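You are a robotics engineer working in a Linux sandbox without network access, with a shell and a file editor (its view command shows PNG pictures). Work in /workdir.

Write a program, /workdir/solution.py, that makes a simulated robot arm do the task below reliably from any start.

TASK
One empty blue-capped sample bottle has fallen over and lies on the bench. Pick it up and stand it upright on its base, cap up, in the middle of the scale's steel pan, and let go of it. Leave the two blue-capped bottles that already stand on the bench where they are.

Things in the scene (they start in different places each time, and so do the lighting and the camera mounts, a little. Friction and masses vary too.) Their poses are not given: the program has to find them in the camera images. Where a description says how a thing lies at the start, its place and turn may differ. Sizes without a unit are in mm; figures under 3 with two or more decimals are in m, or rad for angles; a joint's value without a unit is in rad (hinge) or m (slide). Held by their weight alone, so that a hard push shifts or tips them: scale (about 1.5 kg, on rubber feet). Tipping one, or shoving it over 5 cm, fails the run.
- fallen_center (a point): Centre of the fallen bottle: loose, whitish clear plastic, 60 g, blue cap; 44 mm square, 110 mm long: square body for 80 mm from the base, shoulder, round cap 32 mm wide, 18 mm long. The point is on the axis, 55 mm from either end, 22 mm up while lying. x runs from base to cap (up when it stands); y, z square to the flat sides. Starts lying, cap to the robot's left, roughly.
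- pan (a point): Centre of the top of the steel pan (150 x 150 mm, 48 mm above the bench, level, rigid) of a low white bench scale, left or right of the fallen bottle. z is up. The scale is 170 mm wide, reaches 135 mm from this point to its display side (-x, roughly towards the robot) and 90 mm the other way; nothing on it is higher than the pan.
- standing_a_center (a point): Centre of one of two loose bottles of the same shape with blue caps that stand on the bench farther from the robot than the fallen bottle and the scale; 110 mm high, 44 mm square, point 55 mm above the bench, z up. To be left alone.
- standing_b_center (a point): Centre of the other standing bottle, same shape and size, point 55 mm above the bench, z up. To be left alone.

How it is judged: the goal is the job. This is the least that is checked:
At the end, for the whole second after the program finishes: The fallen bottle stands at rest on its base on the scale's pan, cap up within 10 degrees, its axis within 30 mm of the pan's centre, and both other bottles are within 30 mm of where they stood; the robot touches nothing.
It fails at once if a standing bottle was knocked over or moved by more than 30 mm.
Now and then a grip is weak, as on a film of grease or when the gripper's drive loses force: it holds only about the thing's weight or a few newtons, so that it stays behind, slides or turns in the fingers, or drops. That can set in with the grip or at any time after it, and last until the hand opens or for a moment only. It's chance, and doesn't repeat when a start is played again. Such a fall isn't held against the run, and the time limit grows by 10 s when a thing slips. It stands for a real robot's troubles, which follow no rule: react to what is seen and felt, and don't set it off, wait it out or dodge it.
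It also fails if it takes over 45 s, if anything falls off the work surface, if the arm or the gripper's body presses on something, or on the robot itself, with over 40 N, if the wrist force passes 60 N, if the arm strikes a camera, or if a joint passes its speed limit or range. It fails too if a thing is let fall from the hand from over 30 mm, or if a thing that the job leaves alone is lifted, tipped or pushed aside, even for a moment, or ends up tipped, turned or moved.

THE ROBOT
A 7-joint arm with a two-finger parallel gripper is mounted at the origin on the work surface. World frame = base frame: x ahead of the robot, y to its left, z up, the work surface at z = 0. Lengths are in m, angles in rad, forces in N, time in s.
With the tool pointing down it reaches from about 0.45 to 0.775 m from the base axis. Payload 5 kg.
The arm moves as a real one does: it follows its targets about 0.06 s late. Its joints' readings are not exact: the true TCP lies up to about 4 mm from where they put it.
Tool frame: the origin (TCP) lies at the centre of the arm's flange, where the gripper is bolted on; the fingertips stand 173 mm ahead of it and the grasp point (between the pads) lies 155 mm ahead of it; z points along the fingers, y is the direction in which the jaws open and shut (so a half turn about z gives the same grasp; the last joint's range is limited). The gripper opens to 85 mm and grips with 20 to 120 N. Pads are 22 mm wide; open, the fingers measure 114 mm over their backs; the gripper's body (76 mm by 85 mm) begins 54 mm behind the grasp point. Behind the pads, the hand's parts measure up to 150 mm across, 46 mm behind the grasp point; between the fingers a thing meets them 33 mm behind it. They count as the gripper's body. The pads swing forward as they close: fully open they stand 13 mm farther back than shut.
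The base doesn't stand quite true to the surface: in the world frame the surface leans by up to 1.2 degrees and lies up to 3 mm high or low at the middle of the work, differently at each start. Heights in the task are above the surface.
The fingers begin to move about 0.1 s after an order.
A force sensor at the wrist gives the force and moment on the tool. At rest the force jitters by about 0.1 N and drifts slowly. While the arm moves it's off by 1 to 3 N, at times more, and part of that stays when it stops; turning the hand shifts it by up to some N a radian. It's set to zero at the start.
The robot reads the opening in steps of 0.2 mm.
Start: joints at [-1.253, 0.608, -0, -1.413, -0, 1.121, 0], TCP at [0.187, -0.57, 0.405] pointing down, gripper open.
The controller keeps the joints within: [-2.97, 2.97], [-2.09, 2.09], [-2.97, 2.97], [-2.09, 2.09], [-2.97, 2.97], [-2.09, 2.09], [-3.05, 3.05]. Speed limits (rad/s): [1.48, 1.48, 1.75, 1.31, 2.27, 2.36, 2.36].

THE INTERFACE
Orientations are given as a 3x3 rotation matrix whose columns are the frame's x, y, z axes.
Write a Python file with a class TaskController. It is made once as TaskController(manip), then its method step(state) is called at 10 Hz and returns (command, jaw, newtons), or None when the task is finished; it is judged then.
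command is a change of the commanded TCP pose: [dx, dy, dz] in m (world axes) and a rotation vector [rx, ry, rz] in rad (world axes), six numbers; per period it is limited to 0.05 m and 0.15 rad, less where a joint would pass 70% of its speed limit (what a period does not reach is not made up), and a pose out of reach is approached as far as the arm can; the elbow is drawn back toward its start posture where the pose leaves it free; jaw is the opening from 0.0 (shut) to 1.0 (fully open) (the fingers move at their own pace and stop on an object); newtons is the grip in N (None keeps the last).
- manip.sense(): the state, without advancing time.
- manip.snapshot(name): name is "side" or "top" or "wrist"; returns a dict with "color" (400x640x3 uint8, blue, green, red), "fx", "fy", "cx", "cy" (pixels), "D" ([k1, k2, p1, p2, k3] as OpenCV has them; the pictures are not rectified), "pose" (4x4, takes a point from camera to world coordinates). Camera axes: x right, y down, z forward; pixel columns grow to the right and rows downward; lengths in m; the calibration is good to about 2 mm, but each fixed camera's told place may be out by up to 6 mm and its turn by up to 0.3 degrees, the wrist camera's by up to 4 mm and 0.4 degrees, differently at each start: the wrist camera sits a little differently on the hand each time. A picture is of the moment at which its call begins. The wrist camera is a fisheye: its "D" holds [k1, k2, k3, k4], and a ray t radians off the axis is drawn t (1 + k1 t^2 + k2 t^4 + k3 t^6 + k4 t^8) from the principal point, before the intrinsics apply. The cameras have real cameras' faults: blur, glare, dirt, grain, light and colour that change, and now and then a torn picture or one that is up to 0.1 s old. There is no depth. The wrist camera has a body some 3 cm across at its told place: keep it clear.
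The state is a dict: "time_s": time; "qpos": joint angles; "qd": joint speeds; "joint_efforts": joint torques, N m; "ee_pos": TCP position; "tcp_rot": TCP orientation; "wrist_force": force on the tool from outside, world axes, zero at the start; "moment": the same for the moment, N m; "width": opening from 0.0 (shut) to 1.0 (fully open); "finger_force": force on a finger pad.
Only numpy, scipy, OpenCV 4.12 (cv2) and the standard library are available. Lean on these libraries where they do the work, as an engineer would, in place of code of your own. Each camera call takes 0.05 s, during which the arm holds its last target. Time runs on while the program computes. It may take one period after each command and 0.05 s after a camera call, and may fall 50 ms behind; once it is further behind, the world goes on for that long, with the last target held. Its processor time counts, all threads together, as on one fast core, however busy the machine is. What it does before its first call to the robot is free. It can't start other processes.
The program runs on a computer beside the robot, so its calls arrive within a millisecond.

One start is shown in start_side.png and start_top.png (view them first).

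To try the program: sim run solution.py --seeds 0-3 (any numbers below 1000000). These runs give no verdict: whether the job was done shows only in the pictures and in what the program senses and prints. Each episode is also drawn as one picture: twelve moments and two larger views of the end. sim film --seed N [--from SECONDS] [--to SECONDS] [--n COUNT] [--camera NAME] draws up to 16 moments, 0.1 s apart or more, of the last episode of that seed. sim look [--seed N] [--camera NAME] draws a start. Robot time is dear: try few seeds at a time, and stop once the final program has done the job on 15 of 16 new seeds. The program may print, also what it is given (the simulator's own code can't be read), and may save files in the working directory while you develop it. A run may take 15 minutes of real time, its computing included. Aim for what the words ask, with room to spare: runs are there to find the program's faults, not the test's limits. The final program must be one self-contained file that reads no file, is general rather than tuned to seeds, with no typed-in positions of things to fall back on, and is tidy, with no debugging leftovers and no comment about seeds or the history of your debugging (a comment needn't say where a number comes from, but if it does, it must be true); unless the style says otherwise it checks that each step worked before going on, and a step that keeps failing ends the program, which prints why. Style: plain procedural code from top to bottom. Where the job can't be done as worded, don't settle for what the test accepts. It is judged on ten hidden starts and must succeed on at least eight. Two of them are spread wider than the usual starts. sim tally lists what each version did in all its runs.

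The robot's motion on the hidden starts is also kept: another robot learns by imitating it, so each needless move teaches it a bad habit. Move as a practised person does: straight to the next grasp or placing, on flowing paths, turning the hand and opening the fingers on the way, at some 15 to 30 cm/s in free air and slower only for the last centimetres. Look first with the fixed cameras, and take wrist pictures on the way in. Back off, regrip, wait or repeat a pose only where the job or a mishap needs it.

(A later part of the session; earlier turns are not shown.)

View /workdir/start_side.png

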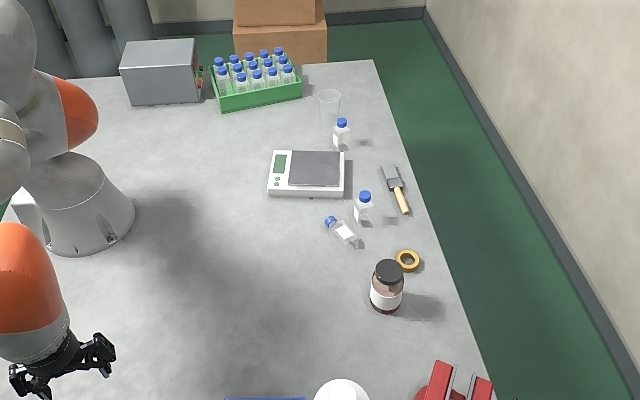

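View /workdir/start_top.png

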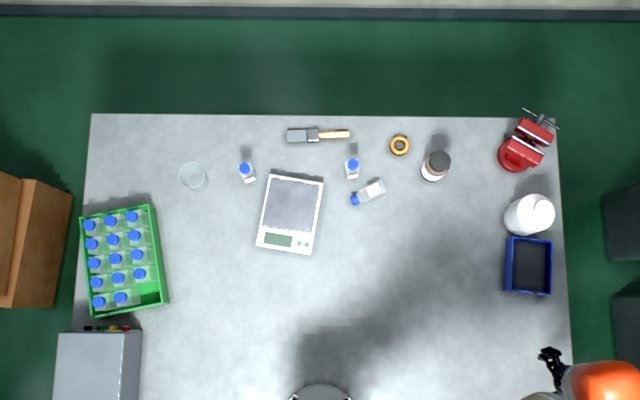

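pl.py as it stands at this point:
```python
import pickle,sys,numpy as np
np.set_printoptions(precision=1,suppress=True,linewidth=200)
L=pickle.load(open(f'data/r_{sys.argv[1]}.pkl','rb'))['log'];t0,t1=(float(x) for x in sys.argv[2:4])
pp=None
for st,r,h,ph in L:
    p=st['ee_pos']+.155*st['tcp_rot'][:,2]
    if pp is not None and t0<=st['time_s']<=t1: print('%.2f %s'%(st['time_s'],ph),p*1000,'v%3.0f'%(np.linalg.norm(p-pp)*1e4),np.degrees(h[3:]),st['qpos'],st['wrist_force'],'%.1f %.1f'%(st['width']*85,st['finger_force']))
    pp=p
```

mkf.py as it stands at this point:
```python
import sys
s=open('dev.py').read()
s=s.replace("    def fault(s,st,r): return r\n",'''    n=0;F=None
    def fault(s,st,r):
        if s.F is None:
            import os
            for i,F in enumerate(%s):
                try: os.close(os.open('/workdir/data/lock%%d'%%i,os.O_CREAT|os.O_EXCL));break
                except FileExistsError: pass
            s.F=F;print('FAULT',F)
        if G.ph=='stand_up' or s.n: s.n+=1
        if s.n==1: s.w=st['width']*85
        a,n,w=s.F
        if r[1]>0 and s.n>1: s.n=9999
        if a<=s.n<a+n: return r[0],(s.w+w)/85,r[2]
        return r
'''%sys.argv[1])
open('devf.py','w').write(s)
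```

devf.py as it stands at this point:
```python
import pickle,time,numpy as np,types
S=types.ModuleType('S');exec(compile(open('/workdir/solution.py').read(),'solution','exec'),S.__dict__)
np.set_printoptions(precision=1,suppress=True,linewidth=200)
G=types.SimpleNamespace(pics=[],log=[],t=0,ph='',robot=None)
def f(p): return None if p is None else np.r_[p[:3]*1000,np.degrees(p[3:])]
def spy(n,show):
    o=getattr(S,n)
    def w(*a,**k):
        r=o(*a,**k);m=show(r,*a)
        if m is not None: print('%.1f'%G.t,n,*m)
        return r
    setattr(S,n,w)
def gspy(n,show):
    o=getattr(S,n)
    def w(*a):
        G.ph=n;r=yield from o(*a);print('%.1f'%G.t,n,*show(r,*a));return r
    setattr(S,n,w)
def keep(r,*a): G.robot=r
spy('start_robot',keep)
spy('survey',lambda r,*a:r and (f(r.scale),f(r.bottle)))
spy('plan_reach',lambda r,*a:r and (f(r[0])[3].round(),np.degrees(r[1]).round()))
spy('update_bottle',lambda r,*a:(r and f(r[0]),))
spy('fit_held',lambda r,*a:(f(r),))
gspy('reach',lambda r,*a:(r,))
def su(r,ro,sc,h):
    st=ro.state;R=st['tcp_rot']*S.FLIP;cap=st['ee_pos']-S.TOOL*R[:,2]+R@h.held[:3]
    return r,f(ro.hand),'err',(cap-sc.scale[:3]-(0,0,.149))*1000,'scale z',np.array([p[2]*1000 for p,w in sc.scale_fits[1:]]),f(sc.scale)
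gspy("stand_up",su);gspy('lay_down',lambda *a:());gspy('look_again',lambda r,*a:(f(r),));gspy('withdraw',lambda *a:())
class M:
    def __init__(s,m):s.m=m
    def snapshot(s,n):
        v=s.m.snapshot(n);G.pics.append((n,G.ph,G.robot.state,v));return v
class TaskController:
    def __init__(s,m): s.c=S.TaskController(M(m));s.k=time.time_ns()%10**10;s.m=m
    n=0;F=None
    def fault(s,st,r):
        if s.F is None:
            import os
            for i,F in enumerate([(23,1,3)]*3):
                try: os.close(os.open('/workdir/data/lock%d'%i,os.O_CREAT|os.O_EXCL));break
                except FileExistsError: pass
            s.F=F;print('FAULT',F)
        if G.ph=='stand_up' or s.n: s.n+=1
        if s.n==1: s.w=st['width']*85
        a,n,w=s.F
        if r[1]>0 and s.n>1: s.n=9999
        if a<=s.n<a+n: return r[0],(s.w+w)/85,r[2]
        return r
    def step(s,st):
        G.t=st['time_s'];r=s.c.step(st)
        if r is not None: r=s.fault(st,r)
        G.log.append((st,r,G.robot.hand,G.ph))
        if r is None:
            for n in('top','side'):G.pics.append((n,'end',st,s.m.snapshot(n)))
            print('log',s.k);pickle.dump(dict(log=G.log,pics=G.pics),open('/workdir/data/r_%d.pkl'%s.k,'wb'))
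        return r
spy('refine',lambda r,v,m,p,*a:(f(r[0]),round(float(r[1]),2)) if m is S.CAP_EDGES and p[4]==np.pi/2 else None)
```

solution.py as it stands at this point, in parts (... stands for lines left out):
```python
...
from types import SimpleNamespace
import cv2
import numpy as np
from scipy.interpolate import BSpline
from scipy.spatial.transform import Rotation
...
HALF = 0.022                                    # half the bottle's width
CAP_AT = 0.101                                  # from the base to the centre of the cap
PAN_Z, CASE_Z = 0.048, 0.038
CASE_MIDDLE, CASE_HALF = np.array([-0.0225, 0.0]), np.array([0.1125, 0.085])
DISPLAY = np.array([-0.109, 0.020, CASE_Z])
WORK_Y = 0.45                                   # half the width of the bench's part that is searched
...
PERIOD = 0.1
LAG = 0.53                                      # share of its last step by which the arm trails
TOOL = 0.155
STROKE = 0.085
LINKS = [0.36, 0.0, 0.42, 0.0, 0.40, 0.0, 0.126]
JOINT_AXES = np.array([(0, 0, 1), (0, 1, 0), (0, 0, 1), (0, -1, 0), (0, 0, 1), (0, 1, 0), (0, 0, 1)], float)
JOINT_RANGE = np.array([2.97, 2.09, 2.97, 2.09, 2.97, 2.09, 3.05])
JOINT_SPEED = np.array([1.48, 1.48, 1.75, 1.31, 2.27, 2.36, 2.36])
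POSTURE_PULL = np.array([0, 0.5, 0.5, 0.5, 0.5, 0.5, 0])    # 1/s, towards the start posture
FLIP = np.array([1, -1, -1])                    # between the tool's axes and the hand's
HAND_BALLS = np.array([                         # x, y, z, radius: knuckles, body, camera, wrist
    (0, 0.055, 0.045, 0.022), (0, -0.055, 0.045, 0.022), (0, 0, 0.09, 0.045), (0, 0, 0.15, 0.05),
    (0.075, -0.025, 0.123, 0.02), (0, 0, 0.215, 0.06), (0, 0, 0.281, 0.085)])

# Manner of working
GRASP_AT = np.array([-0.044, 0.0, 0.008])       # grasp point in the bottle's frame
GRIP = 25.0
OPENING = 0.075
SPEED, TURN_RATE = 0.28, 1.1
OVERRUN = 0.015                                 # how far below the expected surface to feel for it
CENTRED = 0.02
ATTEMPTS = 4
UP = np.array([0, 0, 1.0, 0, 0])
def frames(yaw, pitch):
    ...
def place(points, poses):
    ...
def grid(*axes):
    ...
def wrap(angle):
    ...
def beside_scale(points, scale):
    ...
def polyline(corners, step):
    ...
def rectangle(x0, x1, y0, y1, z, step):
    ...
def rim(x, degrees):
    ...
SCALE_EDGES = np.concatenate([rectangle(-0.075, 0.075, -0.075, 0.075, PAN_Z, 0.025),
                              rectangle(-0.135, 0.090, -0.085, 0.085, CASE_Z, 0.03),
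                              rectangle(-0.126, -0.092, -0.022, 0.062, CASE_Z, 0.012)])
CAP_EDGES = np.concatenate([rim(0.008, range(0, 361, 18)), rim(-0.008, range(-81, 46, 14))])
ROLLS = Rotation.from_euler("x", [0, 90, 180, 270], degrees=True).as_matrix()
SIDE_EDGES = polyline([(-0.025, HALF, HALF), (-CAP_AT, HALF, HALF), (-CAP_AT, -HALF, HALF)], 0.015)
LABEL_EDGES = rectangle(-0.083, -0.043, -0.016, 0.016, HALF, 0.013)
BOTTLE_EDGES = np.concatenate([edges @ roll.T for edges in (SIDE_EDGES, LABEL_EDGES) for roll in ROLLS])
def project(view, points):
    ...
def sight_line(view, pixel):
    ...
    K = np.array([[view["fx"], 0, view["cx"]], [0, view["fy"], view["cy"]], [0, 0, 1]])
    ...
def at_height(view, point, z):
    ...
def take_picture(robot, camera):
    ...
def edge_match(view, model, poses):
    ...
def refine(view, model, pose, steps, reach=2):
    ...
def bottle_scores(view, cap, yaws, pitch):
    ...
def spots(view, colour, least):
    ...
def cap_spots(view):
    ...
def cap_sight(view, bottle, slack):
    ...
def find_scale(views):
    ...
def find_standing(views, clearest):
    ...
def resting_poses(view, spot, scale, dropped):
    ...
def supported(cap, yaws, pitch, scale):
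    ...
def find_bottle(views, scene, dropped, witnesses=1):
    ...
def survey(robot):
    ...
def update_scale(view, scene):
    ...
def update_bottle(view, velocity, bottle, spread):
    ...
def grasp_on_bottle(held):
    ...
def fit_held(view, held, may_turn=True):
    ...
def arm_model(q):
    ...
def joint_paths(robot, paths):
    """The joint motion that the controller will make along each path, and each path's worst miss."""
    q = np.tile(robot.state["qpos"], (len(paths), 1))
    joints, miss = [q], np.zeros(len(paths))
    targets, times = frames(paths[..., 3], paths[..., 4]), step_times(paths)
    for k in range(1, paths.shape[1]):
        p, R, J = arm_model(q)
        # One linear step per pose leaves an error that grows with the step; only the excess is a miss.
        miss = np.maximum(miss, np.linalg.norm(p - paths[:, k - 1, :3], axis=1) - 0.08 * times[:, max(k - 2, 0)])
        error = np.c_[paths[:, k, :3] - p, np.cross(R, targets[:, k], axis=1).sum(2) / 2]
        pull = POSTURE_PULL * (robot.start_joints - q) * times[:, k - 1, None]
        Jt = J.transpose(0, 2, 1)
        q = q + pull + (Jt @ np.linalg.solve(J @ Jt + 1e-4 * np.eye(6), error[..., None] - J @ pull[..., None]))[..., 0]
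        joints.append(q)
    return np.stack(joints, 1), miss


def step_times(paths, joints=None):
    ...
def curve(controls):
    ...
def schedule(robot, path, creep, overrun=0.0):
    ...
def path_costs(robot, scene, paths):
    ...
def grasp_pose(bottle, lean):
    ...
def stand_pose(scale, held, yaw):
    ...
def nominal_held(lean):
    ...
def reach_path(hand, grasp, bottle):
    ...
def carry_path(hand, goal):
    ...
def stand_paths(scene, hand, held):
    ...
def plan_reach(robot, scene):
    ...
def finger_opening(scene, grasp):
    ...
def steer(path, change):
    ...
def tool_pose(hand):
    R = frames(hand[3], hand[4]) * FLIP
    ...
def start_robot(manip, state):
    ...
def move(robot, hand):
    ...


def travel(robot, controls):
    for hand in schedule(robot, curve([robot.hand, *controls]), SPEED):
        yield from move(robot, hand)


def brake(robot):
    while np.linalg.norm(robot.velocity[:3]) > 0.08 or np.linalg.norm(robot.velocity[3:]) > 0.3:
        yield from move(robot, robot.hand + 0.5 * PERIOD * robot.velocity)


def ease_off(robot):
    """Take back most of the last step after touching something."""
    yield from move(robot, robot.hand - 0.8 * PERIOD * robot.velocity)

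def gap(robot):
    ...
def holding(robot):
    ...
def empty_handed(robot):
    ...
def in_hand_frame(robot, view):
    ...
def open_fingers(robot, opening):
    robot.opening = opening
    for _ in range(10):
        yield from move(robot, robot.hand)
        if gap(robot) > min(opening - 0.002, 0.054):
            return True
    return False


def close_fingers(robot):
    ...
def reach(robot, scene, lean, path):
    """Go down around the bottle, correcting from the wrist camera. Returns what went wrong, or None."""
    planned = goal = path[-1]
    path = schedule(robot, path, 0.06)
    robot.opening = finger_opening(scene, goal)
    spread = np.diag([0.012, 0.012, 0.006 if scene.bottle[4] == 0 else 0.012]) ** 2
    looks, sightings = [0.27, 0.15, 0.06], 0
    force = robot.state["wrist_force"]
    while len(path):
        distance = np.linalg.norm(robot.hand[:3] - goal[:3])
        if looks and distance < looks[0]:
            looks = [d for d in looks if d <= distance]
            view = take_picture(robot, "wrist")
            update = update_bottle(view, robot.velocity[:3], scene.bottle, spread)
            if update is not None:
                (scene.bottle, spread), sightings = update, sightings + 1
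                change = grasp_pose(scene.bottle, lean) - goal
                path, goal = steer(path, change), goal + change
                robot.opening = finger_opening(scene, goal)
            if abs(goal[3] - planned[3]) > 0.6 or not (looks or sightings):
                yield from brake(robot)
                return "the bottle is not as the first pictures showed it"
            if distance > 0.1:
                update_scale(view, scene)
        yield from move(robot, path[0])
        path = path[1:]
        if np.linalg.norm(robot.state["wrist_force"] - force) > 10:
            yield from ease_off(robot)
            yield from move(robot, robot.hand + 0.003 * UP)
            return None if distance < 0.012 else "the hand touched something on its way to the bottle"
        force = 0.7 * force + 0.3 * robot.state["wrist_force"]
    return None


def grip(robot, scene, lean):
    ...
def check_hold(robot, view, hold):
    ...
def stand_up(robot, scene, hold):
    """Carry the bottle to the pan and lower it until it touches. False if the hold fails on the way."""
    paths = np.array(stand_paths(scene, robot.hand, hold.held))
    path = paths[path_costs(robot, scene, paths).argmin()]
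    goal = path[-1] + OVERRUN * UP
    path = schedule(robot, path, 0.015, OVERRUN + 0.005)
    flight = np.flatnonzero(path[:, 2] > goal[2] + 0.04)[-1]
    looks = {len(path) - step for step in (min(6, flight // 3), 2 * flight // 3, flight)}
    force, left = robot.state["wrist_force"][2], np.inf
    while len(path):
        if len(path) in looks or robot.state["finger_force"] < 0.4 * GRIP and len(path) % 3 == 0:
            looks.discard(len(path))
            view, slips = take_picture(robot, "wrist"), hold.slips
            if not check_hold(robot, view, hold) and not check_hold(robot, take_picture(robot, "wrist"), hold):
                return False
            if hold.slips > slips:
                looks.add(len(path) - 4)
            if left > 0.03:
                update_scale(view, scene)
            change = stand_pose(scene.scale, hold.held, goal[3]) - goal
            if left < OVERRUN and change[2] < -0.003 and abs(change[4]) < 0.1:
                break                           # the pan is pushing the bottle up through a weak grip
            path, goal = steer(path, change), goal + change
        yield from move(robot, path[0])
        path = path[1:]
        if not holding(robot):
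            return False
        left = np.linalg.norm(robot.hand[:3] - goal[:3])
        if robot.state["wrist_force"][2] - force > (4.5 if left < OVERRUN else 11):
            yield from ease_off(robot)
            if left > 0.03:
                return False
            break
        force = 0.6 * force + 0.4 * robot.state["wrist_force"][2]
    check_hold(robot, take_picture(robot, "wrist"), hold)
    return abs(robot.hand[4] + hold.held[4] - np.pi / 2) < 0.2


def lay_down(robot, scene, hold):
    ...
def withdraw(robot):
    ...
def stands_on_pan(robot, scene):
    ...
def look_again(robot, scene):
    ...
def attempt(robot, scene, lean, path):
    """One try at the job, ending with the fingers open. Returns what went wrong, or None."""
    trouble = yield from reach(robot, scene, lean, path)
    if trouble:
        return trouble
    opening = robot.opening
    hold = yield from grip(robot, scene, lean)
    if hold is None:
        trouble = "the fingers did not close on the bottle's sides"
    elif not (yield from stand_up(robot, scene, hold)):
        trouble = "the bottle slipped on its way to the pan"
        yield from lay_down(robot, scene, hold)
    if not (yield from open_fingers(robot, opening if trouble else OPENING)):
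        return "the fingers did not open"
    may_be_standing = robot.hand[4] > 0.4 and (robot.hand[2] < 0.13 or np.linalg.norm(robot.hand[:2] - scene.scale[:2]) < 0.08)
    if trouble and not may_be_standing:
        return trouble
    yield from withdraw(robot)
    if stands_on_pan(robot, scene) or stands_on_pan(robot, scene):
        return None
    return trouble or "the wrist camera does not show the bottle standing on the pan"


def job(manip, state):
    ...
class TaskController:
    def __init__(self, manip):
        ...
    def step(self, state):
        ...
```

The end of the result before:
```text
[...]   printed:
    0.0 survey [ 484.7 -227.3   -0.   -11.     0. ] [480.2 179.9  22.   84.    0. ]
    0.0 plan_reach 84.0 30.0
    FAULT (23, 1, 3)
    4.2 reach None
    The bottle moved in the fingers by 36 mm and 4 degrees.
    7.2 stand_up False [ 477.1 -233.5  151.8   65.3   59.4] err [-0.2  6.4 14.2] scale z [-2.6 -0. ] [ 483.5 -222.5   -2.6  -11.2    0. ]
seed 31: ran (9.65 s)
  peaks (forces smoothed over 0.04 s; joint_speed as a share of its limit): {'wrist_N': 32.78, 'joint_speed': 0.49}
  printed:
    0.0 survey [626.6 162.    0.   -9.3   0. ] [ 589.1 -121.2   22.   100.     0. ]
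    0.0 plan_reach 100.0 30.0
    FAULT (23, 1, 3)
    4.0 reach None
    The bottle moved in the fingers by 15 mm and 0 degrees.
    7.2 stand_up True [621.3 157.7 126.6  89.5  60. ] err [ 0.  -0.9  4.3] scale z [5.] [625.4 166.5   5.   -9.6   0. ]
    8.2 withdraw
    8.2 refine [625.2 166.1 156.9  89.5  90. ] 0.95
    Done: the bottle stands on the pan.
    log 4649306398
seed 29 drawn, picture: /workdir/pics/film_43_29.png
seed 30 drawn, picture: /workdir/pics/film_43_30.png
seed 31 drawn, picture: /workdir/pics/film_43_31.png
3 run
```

```bash
cd /workdir; python3 pl.py 4528435711 6.9 8.6 | cut -c1-60,95-;python3 pl.py 4528435711 14.8 15.8 | cut -c1-60,95-; python3 pl.py 4649306398 6.4 7.6| cut -c1-60,95-; sim film --seed 29 --from 7 --to 15.6 --n 8 --camera wrist; wc -l solution.py
```

```text
6.90 stand_up [490.8 -43.4 164.9] v159 [66.6 49. ] [-1.   0. 0.9 -1.1] 43.5 25.5
7.00 stand_up [479.3 -58.3 165.4] v188 [67.2 54.6] [-1.1  0. 0.7 -0.5] 43.5 25.5
7.10 stand_up [465.9 -75.8 165.7] v220 [67.8 60.9] [-1.2  0. 0.6 -0.6] 43.5 25.5
7.20 stand_up [450.2 -96.3 165.5] v258 [68.4 67.1] [-1.3  0. 0.6 -0.6] 43.5 25.5
7.30 stand_up [ 433.4 -118.2  164.3] v277 [69.  72.4] [-1.4 .2  1.3  0.3] 46.4 0.0
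7.40 lay_down [ 417.5 -138.8  161.7] v261 [69.3 75. ] [-1.4 .3  1.7  1.5] 33.3 0.0
7.50 lay_down [ 406.3 -152.2  160.9] v175 [69.4 76.4] [-1.4 .6  1.9 38.7] 30.8 26.0
7.60 lay_down [ 400.8 -159.7  158.9] v 95 [69.4 76.4] [-1.5 .9  0.  33. ] 30.8 26.7
7.70 lay_down [ 398.7 -163.   156.1] v 49 [69.4 76.4] [-1.5 .   0.5  4. ] 31.5 9.3
7.80 lay_down [ 398.7 -162.9  156.2] v  2 [69.4 76.4] [-1.4 .1  1.   0.4] 30.7 28.0
7.90 lay_down [ 398.9 -162.7  156.8] v  7 [69.4 76.4] [-1.4 .8  1.3  0.1] 30.7 28.0
8.00 lay_down [ 398.9 -162.6  157.1] v  3 [69.4 76. ] [-1.4 .9  1.4  0.1] 30.7 28.0
8.10 lay_down [ 399.4 -161.9  159.1] v 21 [69.2 74.6] [-1.4 .6  1.4  0.2] 30.7 28.0
8.20 lay_down [ 401.5 -159.4  164.7] v 65 [68.9 71.6] [-1.4 .8  0.5 -0.4] 30.7 28.0
8.30 lay_down [ 406.6 -152.9  171.8] v109 [68.4 66.9] [-1.4 .4 -0.2 -0.7] 30.7 28.0
8.40 lay_down [ 415.9 -141.   177.9] v163 [67.8 60.8] [-1.4 .1 -1.3 -0.6] 30.7 28.0
8.50 lay_down [ 428.7 -124.3  182.5] v215 [67.1 54.6] [-1.3 .7 -0.7 -1. ] 30.7 28.0
8.60 lay_down [ 443.2 -105.   185.3] v244 [66.5 48.6] [-1.3 .8  0.7 -2.5] 30.7 28.0
14.80 lay_down [615.3 118.   49.3] v 24 [ 60. -14.] [ 0.3  16  -3.2   2.9] 30.7 28.7
14.90 lay_down [615.4 118.   46.8] v 24 [ 60. -14.] [ 0.3  18  -2.7   4. ] 30.7 29.2
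15.00 lay_down [615.4 118.   44.3] v 25 [ 60. -14.] [ 0.3  13  -3.1   3.3] 30.7 28.5
15.10 lay_down [615.3 118.   41.7] v 26 [ 60. -14.] [ 0.3  17  -3.4   3.6] 30.7 28.4
15.20 lay_down [615.3 118.   39.2] v 25 [ 60. -14.] [ 0.3  14  -3.    3.4] 30.7 28.0
15.30 lay_down [615.3 118.   36.7] v 25 [ 60. -14.] [ 0.3  12  -3.3   3.4] 30.7 27.9
15.40 lay_down [615.5 118.1  34.5] v 23 [ 60. -14.] [ 0.3  16  -2.6  12.7] 30.7 28.9
15.50 lay_down [615.4 118.   34. ] v  5 [ 60. -14.] [ 0.3  13  -5.1   7. ] 30.7 28.5
15.60 lay_down [615.3 117.9  34.8] v  8 [ 60. -14.] [ 0.3  1   -4.5   2.9] 30.7 28.2
15.70 lay_down [615.2 118.   34.6] v  2 [ 60. -14.] [ 0.3  11  -4.1   0.6] 43.8 0.0
15.80 look_again [615.2 118.1  34.7] v  1 [ 60. -14.] [ 0.3 0.9  -4.    0.7] 58.5 0.0
6.40 stand_up [619.5 133.3 162.4] v232 [89.5 59.7] [-0.5  1.-3.5 -2.6] 43.6 25.4
6.55 stand_up [621.  150.2 157.1] v177 [89.5 60. ] [-0.6  1.-4.6 -2. ] 43.6 25.4
6.65 stand_up [621.2 156.8 148.6] v108 [89.5 60. ] [-0.6  1.-4.4 -3.6] 43.6 25.4
6.75 stand_up [621.2 157.6 140.9] v 78 [89.5 60. ] [-0.5  1.-4.1 -3.8] 43.6 25.4
6.85 stand_up [621.4 157.7 135.8] v 51 [89.5 60. ] [-0.5  1.-5.1 -2.8] 43.6 25.4
6.95 stand_up [621.3 157.7 131.9] v 39 [89.5 60. ] [-0.5  1.-5.  -3.1] 43.6 25.4
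7.05 stand_up [621.3 157.8 128.7] v 32 [89.5 60. ] [-0.5  1.-4.3 -2.7] 46.6 0.0
7.15 stand_up [621.5 158.2 127.6] v 12 [89.5 60. ] [-0.5  1. -11.2  30.8] 44.3 23.2
7.25 stand_up [621.5 158.2 126.8] v  8 [89.5 60. ] [-0.5  1.-4.8 23.6] 44.0 23.3
7.40 stand_up [621.5 158.  126.9] v  2 [89.5 60. ] [-0.5  1.-1.6 22.4] 44.0 24.1
7.50 withdraw [621.1 157.3 125.3] v 18 [89.5 60. ] [-0.5  1.-4.7 -2.8] 57.2 0.0
7.60 withdraw [621.  156.  126.4] v 16 [89.5 60. ] [-0.5  1.-4.1 -2.7] 71.2 0.0
picture: /workdir/pics/part_2_29.png
842 solution.py
```

```bash
cd /workdir; python3 - <<'E'
s=open('solution.py').read()
def rep(a,b):
    global s
    assert s.count(a)==1,a
    s=s.replace(a,b)
rep('''def brake(robot):
    while np.linalg.norm(robot.velocity[:3]) > 0.08 or np.linalg.norm(robot.velocity[3:]) > 0.3:
        yield from move(robot, robot.hand + 0.5 * PERIOD * robot.velocity)''','''def brake(robot):
    """Come to a stop, rising a little: a bottle that has slipped may hang lower than it did."""
    while np.linalg.norm(robot.velocity[:2]) > 0.08 or robot.velocity[2] < -0.01:
        yield from move(robot, robot.hand + PERIOD * robot.velocity * (0.35, 0.35, 0, 0.2, 0.2) + 0.004 * UP)''')
rep("GRIP = 25.0","GRIP = 20.0")
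rep('''            if not check_hold(robot, view, hold) and not check_hold(robot, take_picture(robot, "wrist"), hold):
                return False
''','''            if not check_hold(robot, view, hold) and not check_hold(robot, take_picture(robot, "wrist"), hold):
                return False
''')
rep('''    may_be_standing = robot.hand[4] > 0.4 and (robot.hand[2] < 0.13 or np.linalg.norm(robot.hand[:2] - scene.scale[:2]) < 0.08)
''','''    over_pan = np.linalg.norm(robot.hand[:2] - scene.scale[:2]) < 0.08
    may_be_standing = robot.hand[4] > 0.4 and (robot.hand[2] < 0.13 or over_pan)
''')
rep('''        q = q + pull + (Jt @ np.linalg.solve(J @ Jt + 1e-4 * np.eye(6), error[..., None] - J @ pull[..., None]))[..., 0]
''','''        rest = error[..., None] - J @ pull[..., None]
        q = q + pull + (Jt @ np.linalg.solve(J @ Jt + 1e-4 * np.eye(6), rest))[..., 0]
''')
rep('''    while len(path):
        distance''','''    while len(path):
        distance''')
rep('''        if gap(robot) > min(opening - 0.002, 0.054):''','''        if gap(robot) > min(opening - 0.002, max(start, 2 * HALF) + 0.01):''')
rep('''    robot.opening = opening
    for _ in range(10):''','''    """Start opening and wait until the pads are clear of the bottle. False if they stay put."""
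    robot.opening, start = opening, gap(robot)
    for _ in range(10):''')
open('solution.py','w').write(s)
E
awk 'length>120{print FILENAME": "FNR}' solution.py; grep -c '^def ' solution.py; grep '^def ' solution.py | sort | uniq -d; sed -n '/^# -* pictures/,/^# -* moving/p' solution.py; rm -f data/lock*; python3 mkf.py "[(23,1,3)]*3"; sim run devf.py --seeds 30 | grep -v 'update_b'
```

```text
solution.py: 408
65
# ---------------------------------------------------------------- pictures

def project(view, points):
    q = (points - view["pose"][:3, 3]) @ view["pose"][:3, :3]
    x, y, z, k = q[..., 0], q[..., 1], q[..., 2], view["D"]
    if len(k) == 4:
        r = np.hypot(x, y) + 1e-9
        t = np.arctan2(r, z)
        s = t * np.polyval([*k[::-1], 1.0], np.minimum(t * t, 4.0)) / r
    else:
        s = np.polyval([k[4], k[1], k[0], 1.0], (x * x + y * y) / (z * z)) / z
    return np.stack([x * s * view["fx"] + view["cx"], y * s * view["fy"] + view["cy"]], -1).astype(np.float32)


def sight_line(view, pixel):
    """The camera's place and the unit direction in which it sees a pixel."""
    K = np.array([[view["fx"], 0, view["cx"]], [0, view["fy"], view["cy"]], [0, 0, 1]])
    undistort = cv2.fisheye.undistortPoints if len(view["D"]) == 4 else cv2.undistortPoints
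    direction = view["pose"][:3, :3] @ np.append(undistort(np.array([[pixel]], float), K, view["D"]), 1.0)
    return view["pose"][:3, 3], direction / np.linalg.norm(direction)


def at_height(view, point, z):
    """Slide a point along the camera's line of sight to the height z."""
    eye = view["pose"][:3, 3]
    return eye + (point - eye) * (z - eye[2]) / (point[2] - eye[2])


def take_picture(robot, camera):
    """A snapshot with maps of blueness, greenness and edge direction that hardly depend on exposure."""
    view = robot.manip.snapshot(camera)
    b, g, r = cv2.split(cv2.GaussianBlur(view["color"].astype(np.float32), (0, 0), 0.8))
    grey = (b + g + r) / 3
    middle = np.s_[80:260:3, 180:460:3]
    floor = 0.15 * float(np.median(grey[middle])) + 4
    b, g, r = (cv2.log(c + floor) for c in (b, g, r))
    blue, green = b - 0.4 * g - 0.6 * r, g - 0.4 * b - 0.6 * r
    field, power = 0, 0
    for channel in (grey, 4 * floor * blue) if camera == "wrist" else (grey,):
        gx, gy = cv2.Sobel(channel, -1, 1, 0), cv2.Sobel(channel, -1, 0, 1)
        field = field + cv2.merge([gx * gx - gy * gy, 2 * gx * gy])
        power = power + gx * gx + gy * gy
    power = (power + cv2.blur(power, (7, 7))) / 2 + 9 * float(np.median(power[middle])) + 100
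    edges = cv2.GaussianBlur(field / power[..., None], (0, 0), 0.8)
    return dict(view, blue=blue - np.median(blue[middle]), green=green - np.median(green[middle]), edges=edges)


def edge_match(view, model, poses):
    """How well each segment of a model lies along an edge in the picture, for each pose."""
    pixels = project(view, place(model.reshape(-1, 3), poses))
    a, b = pixels[:, 0::2], pixels[:, 1::2]
    found = cv2.remap(view["edges"], (a + b) / 2, None, cv2.INTER_LINEAR)
    dx, dy = b[..., 0] - a[..., 0], b[..., 1] - a[..., 1]
    return (found[..., 0] * (dy * dy - dx * dx) - 2 * found[..., 1] * dx * dy) / (dx * dx + dy * dy + 0.1)


def refine(view, model, pose, steps, reach=2):
    """The best pose near the given one and its score; a step of zero holds that coordinate."""
    for zoom, n in ((1.0, reach), (0.45, 1), (0.2, 1)):
        poses = pose + zoom * grid(*[np.arange(-n, n + 1) * s if s else [0.0] for s in steps])
        scores = edge_match(view, model, poses).mean(1)
        pose = poses[scores.argmax()]
    return pose, scores.max()


def bottle_scores(view, cap, yaws, pitch):
    """Score of the bottle's body for each yaw about a cap; the label may be on any side."""
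    shifts = np.array([(0, 0, 0), (1, 0, 0), (-1, 0, 0), (0, 1, 0), (0, -1, 0)]) * 0.003
    poses = np.c_[np.tile(cap + shifts, (len(yaws), 1)), np.repeat(yaws, len(shifts))]
    match = edge_match(view, BOTTLE_EDGES, np.c_[poses, np.full(len(poses), pitch)])
    body, labels = np.split(match, [4 * len(SIDE_EDGES)], axis=1)
    scores = 0.6 * body.mean(1) + 0.4 * labels.reshape(len(poses), 4, -1).mean(2).max(1)
    return scores.reshape(len(yaws), -1).max(1)


def spots(view, colour, least):
    """Small patches of a colour over the bench, strongest first, as points on their lines of sight."""
    cell, size = 0.003, 25
    xs, ys = np.arange(0.2, 0.93, cell), np.arange(-0.56, 0.56, cell)
    plane = grid(xs, ys, [CASE_Z]).reshape(len(xs), len(ys), 3)
    image = cv2.GaussianBlur(cv2.remap(view[colour], project(view, plane), None, cv2.INTER_LINEAR), (0, 0), 1.6)
    kernel = np.ones((size, size), np.uint8)
    image = np.minimum(cv2.morphologyEx(image, cv2.MORPH_TOPHAT, kernel), image + least / 3)
    peaks = np.argwhere((image == cv2.dilate(image, kernel)) & (image > least))
    found = []
    for i, j in sorted(peaks, key=lambda p: -image[tuple(p)])[:30]:
        window = np.s_[max(i - size // 2, 0):i + size // 2 + 1, max(j - size // 2, 0):j + size // 2 + 1]
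        weights = np.clip(image[window] / image[i, j] - 0.35, 0, 0.3)
        found.append(np.average(plane[window].reshape(-1, 3), 0, weights.ravel()))
    return found


def cap_spots(view):
    """Blue patches in the middle part of the bench, leaving out those crowded together as in the rack."""
    found = np.reshape(spots(view, "blue", 0.1), (-1, 3))
    return [p for p in found if abs(p[1]) < WORK_Y and (np.linalg.norm(found - p, axis=1) < 0.095).sum() < 3][:8]


def cap_sight(view, bottle, slack):
    """Line of sight to the blue patch within about slack of the expected cap, or None."""
    outline = project(view, place(CAP_EDGES[:, 0], bottle))
    size = np.ptp(outline, axis=0).max()
    centre, reach = project(view, bottle[:3]).astype(int), int(size * (0.5 + slack / 0.032))
    (u0, v0), (u1, v1) = np.maximum(centre - reach, 0), np.maximum(centre + reach, 0)
    patch = view["blue"][v0:v1, u0:u1]
    if min(patch.shape) < size:
        return None
    patch = patch - np.median(patch)
    smooth = cv2.blur(patch, (int(size / 2) + 1,) * 2)
    _, peak, _, where = cv2.minMaxLoc(smooth)
    if peak < 0.06:
        return None
    contours = cv2.findContours((patch > 0.4 * peak).astype(np.uint8), cv2.RETR_EXTERNAL, cv2.CHAIN_APPROX_SIMPLE)[0]
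    hull = max(map(cv2.convexHull, contours), key=lambda c: cv2.pointPolygonTest(c, where, True))
    m = cv2.moments(hull)
    if not 0.15 < m["m00"] / size ** 2 < 2.5:
        return None
    return sight_line(view, (u0 + m["m10"] / m["m00"], v0 + m["m01"] / m["m00"]))


# ---------------------------------------------------------------- finding things

def find_scale(views):
    """The scale's pose and score in each view, starting from green patches that may be its display."""
    yaws = np.radians(np.arange(-54, 55, 3.0))
    guesses = []
    patches = [[p for p in spots(view, "green", 0.012) if abs(p[1]) < WORK_Y][:10] for view in views]
    for display in sum(patches, []):
        poses = np.c_[display - frames(yaws, 0) @ DISPLAY, yaws, 0 * yaws]
        scores = sum(edge_match(view, SCALE_EDGES, poses).mean(1) for view in views)
        guesses.append((scores.max(), poses[scores.argmax()]))
    fits = [[refine(view, SCALE_EDGES, pose, (0.005, 0.005, 0, 0.03, 0), 3) for view in views]
            for _, pose in sorted(guesses, key=lambda g: -g[0])[:3]]
    return max(fits, key=lambda fit: sum(score for _, score in fit), default=[])


def find_standing(views, clearest):
    """Caps of the standing bottles: those that both cameras put at standing height, or else the far ones."""
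    top, side = caps = [[at_height(view, p, CAP_AT) for p in cap_spots(view)] for view in views]
    paired = [(a + b) / 2 for a in top for b in side if np.linalg.norm(a - b) < 0.028]
    if len(paired) >= 2:
        return paired
    return sorted(caps[clearest][:3], key=lambda p: -p[0])[:2]


def resting_poses(view, spot, scale, dropped):
    """The (cap height, pitch) pairs at which a bottle could rest with its cap on this line of sight."""
    lying, standing = (HALF, 0.0), (CAP_AT, np.pi / 2)
    if not dropped:
        return [lying]
    gap = beside_scale(at_height(view, spot, 0.06), scale)
    poses = [lying, standing] if gap > -0.03 else []
    if gap < 0.06:
        poses += [(PAN_Z + z, pitch) for z, pitch in (lying, standing)]
    if -0.06 < gap < 0.11:
        poses += [(0.02, -0.4), (0.065, 0.45), (0.085, 0.7)]
    return poses


def supported(cap, yaws, pitch, scale):
    """For each yaw, whether a bottle could rest so: a leaning one needs the scale under its high end."""
    if pitch in (0, np.pi / 2):
        return np.ones(len(yaws), bool)
    base = cap - CAP_AT * frames(yaws, pitch)[:, :, 0]
    high, low = (base, cap) if pitch < 0 else (cap, base)
    return (beside_scale(high, scale) < 0.005) & (beside_scale(low, scale) > 0)


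def find_bottle(views, scene, dropped, witnesses=1):
    """The pose of the loose bottle that best explains blue patches and edges in all views, or None."""
    yaws = np.radians(np.arange(0, 360, 4.0))
    seen = [[p for p in cap_spots(view)
             if all(np.linalg.norm(at_height(view, p, cap[2]) - cap) > 0.03 for cap in scene.standing)]
            for view in views]
    best, best_score, tried = None, 0.3, set()
    for i, view in enumerate(views):
        for spot in seen[i]:
            for z, pitch in resting_poses(view, spot, scene.scale, dropped):
                cap = at_height(view, spot, z)
                group = {j: k for j, other in enumerate(views) for k, p in enumerate(seen[j])
                         if np.linalg.norm(at_height(other, p, z) - cap) < 0.03}
                key = (z, *group.items())
                if key in tried or len(group) < witnesses or not 0.35 < np.hypot(*cap[:2]) < 0.86:
                    continue
                tried.add(key)
                caps = [at_height(views[j], seen[j][k], z) for j, k in group.items()]
                each = np.array([bottle_scores(views[j], c, yaws, pitch) for j, c in zip(group, caps)])
                scores = (0.5 * np.tanh(each / 0.5)).sum(0) + 0.15 * len(caps) - 5 * np.linalg.norm(np.std(caps, 0))
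                scores *= supported(cap, yaws, pitch, scene.scale)
                if scores.max() > best_score:
                    weights = np.maximum(each[:, scores.argmax()], 0.1)
                    best = np.r_[np.average(caps, 0, weights), yaws[scores.argmax()], pitch]
                    best_score = scores.max()
    return best


def survey(robot):
    """The scale, the standing bottles and the fallen one, from the fixed cameras; None if any is missing."""
    views = [take_picture(robot, camera) for camera in ("top", "side")]
    fits = find_scale(views)
    scores = np.array([score for _, score in fits])
    if not fits or scores.max() < 0.3:
        return None
    scale = np.average([pose for pose, _ in fits], 0, scores ** 2)
    scene = SimpleNamespace(scale=scale, scale_fits=[(scale, 0.01)], standing=find_standing(views, scores.argmax()))
    scene.bottle = find_bottle(views, scene, dropped=False)
    return scene if scene.bottle is not None and len(scene.standing) >= 2 else None


def update_scale(view, scene):
    """Add a wrist picture's fit of the scale; the weighted median sets late or torn pictures aside."""
    pose, score = refine(view, SCALE_EDGES, scene.scale, (0.006, 0.006, 0.004, 0.02, 0))
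    if score > 0.4:
        scene.scale_fits.append((pose, (score - 0.3) ** 2))
        poses, weights = map(np.array, zip(*scene.scale_fits))
        scene.scale = np.quantile(poses, 0.5, axis=0, weights=weights, method="inverted_cdf")


def update_bottle(view, velocity, bottle, spread):
    """Kalman update of the cap's place from a wrist picture, and the yaw that it shows; None if unseen."""
    sight = cap_sight(view, bottle, 0.035)
    if sight is None:
        return None
    eye, direction = sight
    across = np.linalg.svd(direction[None])[2][1:]
    late = 0.04 * across @ velocity
    noise = (0.0005 + 0.005 * np.linalg.norm(bottle[:3] - eye)) ** 2 * np.eye(2) + np.outer(late, late)
    gain = spread @ across.T @ np.linalg.inv(across @ spread @ across.T + noise)
    cap = bottle[:3] + gain @ across @ (eye - bottle[:3])
    yaw = bottle[3]
    if bottle[4] < 1.0:
        turns = np.radians(np.r_[-180:-20:5, -20:20, 20:180:5])
        scores = bottle_scores(view, eye + direction * ((cap - eye) @ direction), yaw + turns, bottle[4])
        scores -= 0.12 * np.minimum(np.abs(turns), 0.8)
        if scores.max() > 0.15:
            yaw += turns[scores.argmax()]
    return np.r_[cap, yaw, bottle[4]], spread - gain @ across @ spread


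def grasp_on_bottle(held):
    """Where the grasp point is in the frame of the held bottle, for one pose or an array of them."""
    return -np.einsum("...ij,...i->...j", frames(0, held[..., 4]), held[..., :3])


def fit_held(view, held, may_turn=True):
    """The bottle's pose in the hand from its cap's rims, in a view posed in the hand's frame; or None."""
    starts = [held]
    sight = cap_sight(view, held, 0.04)
    if sight is not None:
        eye, direction = sight
        for leans in [[held[4]], *(np.arange(-0.4, 1.15, 0.1).reshape(2, -1) if may_turn else [])]:
            trials = grid(np.arange(0.075, 0.17, 0.004), [-0.0015, 0, 0.0015], leans)
            poses = np.c_[eye + trials[:, :1] * direction + trials[:, 1:2] * (1, 0, 0), 0 * trials[:, 0], trials[:, 2]]
            between_pads = np.abs(grasp_on_bottle(poses)[:, 2] - 0.012) < 0.022
            starts.append(poses[(edge_match(view, CAP_EDGES, poses).mean(1) + between_pads).argmax()])
    best, best_score = None, 0.33
    for start in starts:
        pose, score = refine(view, CAP_EDGES, start, (0.001, 0.001, 0.0015, 0, 0.04 * may_turn), 1)
        score *= 1 - 0.3 * max(pose[4] - 0.6, 0)            # seen end-on, both rims claim the same outline
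        score *= 1 - min(0.5 * abs(pose[4] - held[4]), 0.1)  # a turn needs clear evidence
        if score > best_score:
            best, best_score = pose, score
    return best


# ---------------------------------------------------------------- planning

def arm_model(q):
    """Grasp point, hand axes and the grasp point's Jacobian for an array of joint vectors."""
    R, p, axes, origins = np.eye(3), np.zeros((len(q), 3)), [], []
    for angle, axis, link in zip(q.T, JOINT_AXES, LINKS):
        R = R @ Rotation.from_rotvec(angle[:, None] * axis).as_matrix()
        axes.append(R @ axis)
        origins.append(p)
        p = p + link * R[:, :, 2]
    p = p + TOOL * R[:, :, 2]
    axes, origins = np.stack(axes, 2), np.stack(origins, 2)
    return p, R * [-1, 1, -1], np.concatenate([np.cross(axes, p[:, :, None] - origins, axis=1), axes], 1)


def joint_paths(robot, paths):
    """The joint motion that the controller will make along each path, and each path's worst miss."""
    q = np.tile(robot.state["qpos"], (len(paths), 1))
    joints, miss = [q], np.zeros(len(paths))
    targets, times = frames(paths[..., 3], paths[..., 4]), step_times(paths)
    for k in range(1, paths.shape[1]):
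        p, R, J = arm_model(q)
        # One linear step per pose leaves an error that grows with the step; only the excess is a miss.
        miss = np.maximum(miss, np.linalg.norm(p - paths[:, k - 1, :3], axis=1) - 0.08 * times[:, max(k - 2, 0)])
        error = np.c_[paths[:, k, :3] - p, np.cross(R, targets[:, k], axis=1).sum(2) / 2]
        pull = POSTURE_PULL * (robot.start_joints - q) * times[:, k - 1, None]
        Jt = J.transpose(0, 2, 1)
        rest = error[..., None] - J @ pull[..., None]
        q = q + pull + (Jt @ np.linalg.solve(J @ Jt + 1e-4 * np.eye(6), rest))[..., 0]
        joints.append(q)
    return np.stack(joints, 1), miss


def step_times(paths, joints=None):
    """The time each step of a path needs at full speed."""
    steps = np.diff(paths, axis=-2)
    times = np.maximum(np.linalg.norm(steps[..., :3], axis=-1) / SPEED, np.linalg.norm(steps[..., 3:], axis=-1) / TURN_RATE)
    if joints is not None:
        times = np.maximum(times, (np.abs(np.diff(joints, axis=-2)) / (0.6 * JOINT_SPEED)).max(-1))
    return np.maximum(times, 1e-4)


def curve(controls):
    """Poses along the smooth curve that the control poses shape."""
    degree = min(3, len(controls) - 1)
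    knots = np.r_[[0] * degree, np.linspace(0, 1, len(controls) - degree + 1), [1] * degree]
    return BSpline(knots, np.array(controls), degree)(np.linspace(0, 1, 36))


def schedule(robot, path, creep, overrun=0.0):
    """One pose per period along a path, slowing to the speed creep for its last overrun metres."""
    joints = joint_paths(robot, path[None])[0][0]
    clock = np.r_[0, step_times(path, joints).cumsum()]
    ticks = np.linspace(0, clock[-1], 600)
    fine = np.stack([np.interp(ticks, clock, column) for column in path.T], 1)
    lengths = np.linalg.norm(np.diff(fine[:, :3], axis=0), axis=1)
    left = lengths[::-1].cumsum()[::-1] - overrun
    allowed = np.maximum(np.maximum(creep, 1.8 * left), 4.5 * (left - min(overrun, OVERRUN)))
    middle = (ticks[1:] + ticks[:-1]) / 2
    pace = np.minimum(1, np.sqrt(2 * np.minimum(middle / 0.45, (clock[-1] - middle) / 0.3)))
    clock = np.r_[0, np.maximum(np.diff(ticks) / pace, lengths / allowed).cumsum()]
    ticks = np.linspace(0, clock[-1], int(clock[-1] / PERIOD) + 2)[1:]
    return np.stack([np.interp(ticks, clock, column) for column in fine.T], 1)


def path_costs(robot, scene, paths):
    """Duration of each path in seconds, plus penalties for nearing joint limits or things."""
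    joints, miss = joint_paths(robot, paths)
    cost = step_times(paths, joints).sum(1) + 1000 * np.maximum(miss - 0.002, 0)
    cost += 60 * np.maximum(np.abs(joints) - JOINT_RANGE + 0.15, 0).max((1, 2))
    balls, radius = place(HAND_BALLS[:, :3], paths), HAND_BALLS[:, 3]
    height = balls[..., 2]
    gaps = [height, np.maximum(beside_scale(balls, scene.scale), height - PAN_Z)]
    for cap in scene.standing:
        gaps.append(np.hypot(np.linalg.norm(balls[..., :2] - cap[:2], axis=-1), np.maximum(height - 0.09, 0)) - 0.031)
    cost += 300 * np.maximum(0.025 - (np.min(gaps, 0) - radius), 0).max((1, 2))
    # Other things stand among the far bottles and at the bench's ends, so stay high over those parts.
    far = balls[..., 0] + radius - min(cap[0] for cap in scene.standing) + 0.03
    cost += 30 * np.maximum(np.minimum(far, 0.14 - height + radius), 0).max((1, 2))
    cost += 20 * np.maximum(np.abs(balls[:, -1, :, 1]) - 0.4, 0).max(1)
    return cost


def grasp_pose(bottle, lean):
    return np.r_[place(GRASP_AT[None], bottle)[0], bottle[3], bottle[4] - lean]


def stand_pose(scale, held, yaw):
    """The hand's pose that stands the held bottle in the middle of the pan."""
    pitch = np.pi / 2 - held[4]
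    return np.r_[scale[:3] + (0, 0, PAN_Z + CAP_AT) - frames(yaw, pitch) @ held[:3], yaw, pitch]


def nominal_held(lean):
    return np.r_[-frames(0, lean) @ GRASP_AT, 0, lean]


def reach_path(hand, grasp, bottle):
    out = np.r_[frames(bottle[3], bottle[4])[:, 2], 0, 0]
    over = grasp + 0.07 * out
    if np.linalg.norm(hand[:2] - over[:2]) < 0.07 and abs(hand[3] - grasp[3]) < 0.5:
        return curve([hand, over, grasp + 0.04 * out, grasp])
    over[2] = max(0.2, over[2] + 0.09)
    middle = (hand + over) / 2
    middle[:2] *= (np.hypot(*hand[:2]) + np.hypot(*over[:2])) / 2 / np.hypot(*middle[:2])
    middle[2] = max(hand[2], over[2])
    return curve([hand, middle, over, grasp + 0.07 * out + 0.02 * UP, grasp + 0.04 * out, grasp])


def carry_path(hand, goal):
    """Up, across above the scale while turning, and down to a little below the goal."""
    across = hand + (goal - hand) * (0.15, 0.15, 0, 0.25, 0.25)
    over = goal.copy()
    across[2] = over[2] = max(0.165, goal[2] + 0.06)
    lift = hand + UP * np.clip(across[2] - hand[2], 0, 0.07)
    return curve([hand, lift, across, over, goal + 0.04 * UP, goal + 0.015 * UP, goal - OVERRUN * UP])


def stand_paths(scene, hand, held):
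    """Ways to the pan, one for each heading that the hand may have there."""
    yaws = np.arctan2(scene.scale[1], scene.scale[0]) + np.radians([45, 60, 75, 90, 110, -55, -80, -105])
    return [carry_path(hand, stand_pose(scene.scale, held, yaw)) for yaw in yaws]


def plan_reach(robot, scene):
    """The bottle's pose (its yaw unwrapped), lean and path of the grasp that makes the whole job cheapest."""
    bottle = scene.bottle
    bearing = np.arctan2(bottle[1], bottle[0])
    turns = np.arange(4) * np.pi / 2 if bottle[4] > 1.0 else np.array([0, -2 * np.pi, 2 * np.pi])
    offsets = wrap(bottle[3] + turns - bearing) if bottle[4] > 1.0 else wrap(bottle[3] - bearing) + turns
    options, paths = [], []
    for offset, lean in grid(offsets[np.abs(offsets) < 4.0], np.radians([6, 14, 22, 30])):
        pose = np.r_[bottle[:3], bearing + offset, bottle[4]]
        grasp = grasp_pose(pose, lean)
        reach = reach_path(robot.hand, grasp, pose)
        for carry in stand_paths(scene, grasp, nominal_held(lean)):
            options.append((pose, lean, reach))
            paths.append(np.r_[reach, carry[1:]])
    costs = path_costs(robot, scene, np.array(paths)) - 3 * np.array([lean for _, lean, _ in options])
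    return options[costs.argmin()] if costs.min() < 30 else None


def finger_opening(scene, grasp):
    """As wide as usual, or narrower where a finger would come down on the scale."""
    for opening in np.arange(OPENING, 0.055, -0.004):
        corners = grid([-0.013, 0.013], [-opening / 2 - 0.015, opening / 2 + 0.015], [0.0])
        if grasp[2] > PAN_Z + 0.02 or beside_scale(place(corners, grasp), scene.scale).min() > 0.005:
            break
    return opening


def steer(path, change):
    """Bend the rest of a path so that it ends changed by the given amount, pausing it if time is short."""
    needed = int(max(np.linalg.norm(change[:3]) / 0.007, np.linalg.norm(change[3:]) / 0.05)) + 1
    if needed > 2:
        path = np.r_[np.tile(path[0], (max(needed - len(path) // 6, 0), 1)), path]
    share = np.minimum(np.arange(1, len(path) + 1) / min(max(needed, 4), len(path)), 1)
    return path + np.outer(share * share * (3 - 2 * share), change)


# ---------------------------------------------------------------- moving
seed 30: ran (24.5 s)
  peaks (forces smoothed over 0.04 s; joint_speed as a share of its limit): {'wrist_N': 28.66, 'joint_speed': 0.62}
  printed:
    0.0 survey [ 484.7 -227.3   -0.   -11.     0. ] [480.2 179.9  22.   84.    0. ]
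    0.0 plan_reach 84.0 30.0
    FAULT (23, 1, 3)
    4.2 reach None
    4.5 fit_held [42.8  0.2  6.   0.  30. ]
    5.2 fit_held [43.6 -0.5  9.2  0.  29.7]
    6.2 fit_held [43.9 -0.7 10.2  0.  27.7]
    7.1 fit_held [10.7 -1.1 -9.8  0.  33.8]
    The bottle moved in the fingers by 38 mm and 4 degrees.
    7.2 stand_up False [ 477.1 -233.5  152.    65.3   59.4] err [ 0.1  7.7 11.9] scale z [-2.6 -0. ] [ 483.5 -222.5   -2.6  -11.2    0. ]
    15.2 lay_down
    Looking again: the bottle slipped on its way to the pan.
    16.2 look_again [482.6 133.6  22.   76.    0. ]
    16.2 plan_reach 76.0 30.0
    17.5 reach None
    17.9 fit_held [42.5 -1.9 11.6  0.  30. ]
    18.6 fit_held [42.3 -0.9 12.8  0.  31.3]
    19.5 fit_held [42.6 -1.1 13.1  0.  29.5]
    20.4 fit_held [42.3 -1.1 13.2  0.  33.8]
    22.1 fit_held [42.5 -1.1 13.   0.  33.8]
    22.1 stand_up True [ 478.2 -231.2  107.4   65.3   60. ] err [0.1 0.1 4.2] scale z [-2.6 -0. ] [ 483.5 -222.5   -2.6  -11.2    0. ]
    23.1 withdraw
    23.1 refine [ 483.5 -216.9  147.7   65.3   90. ] 0.87
    Done: the bottle stands on the pan.
    log 8289375743
seed 30 drawn, picture: /workdir/pics/film_44_30.png
1 run
```

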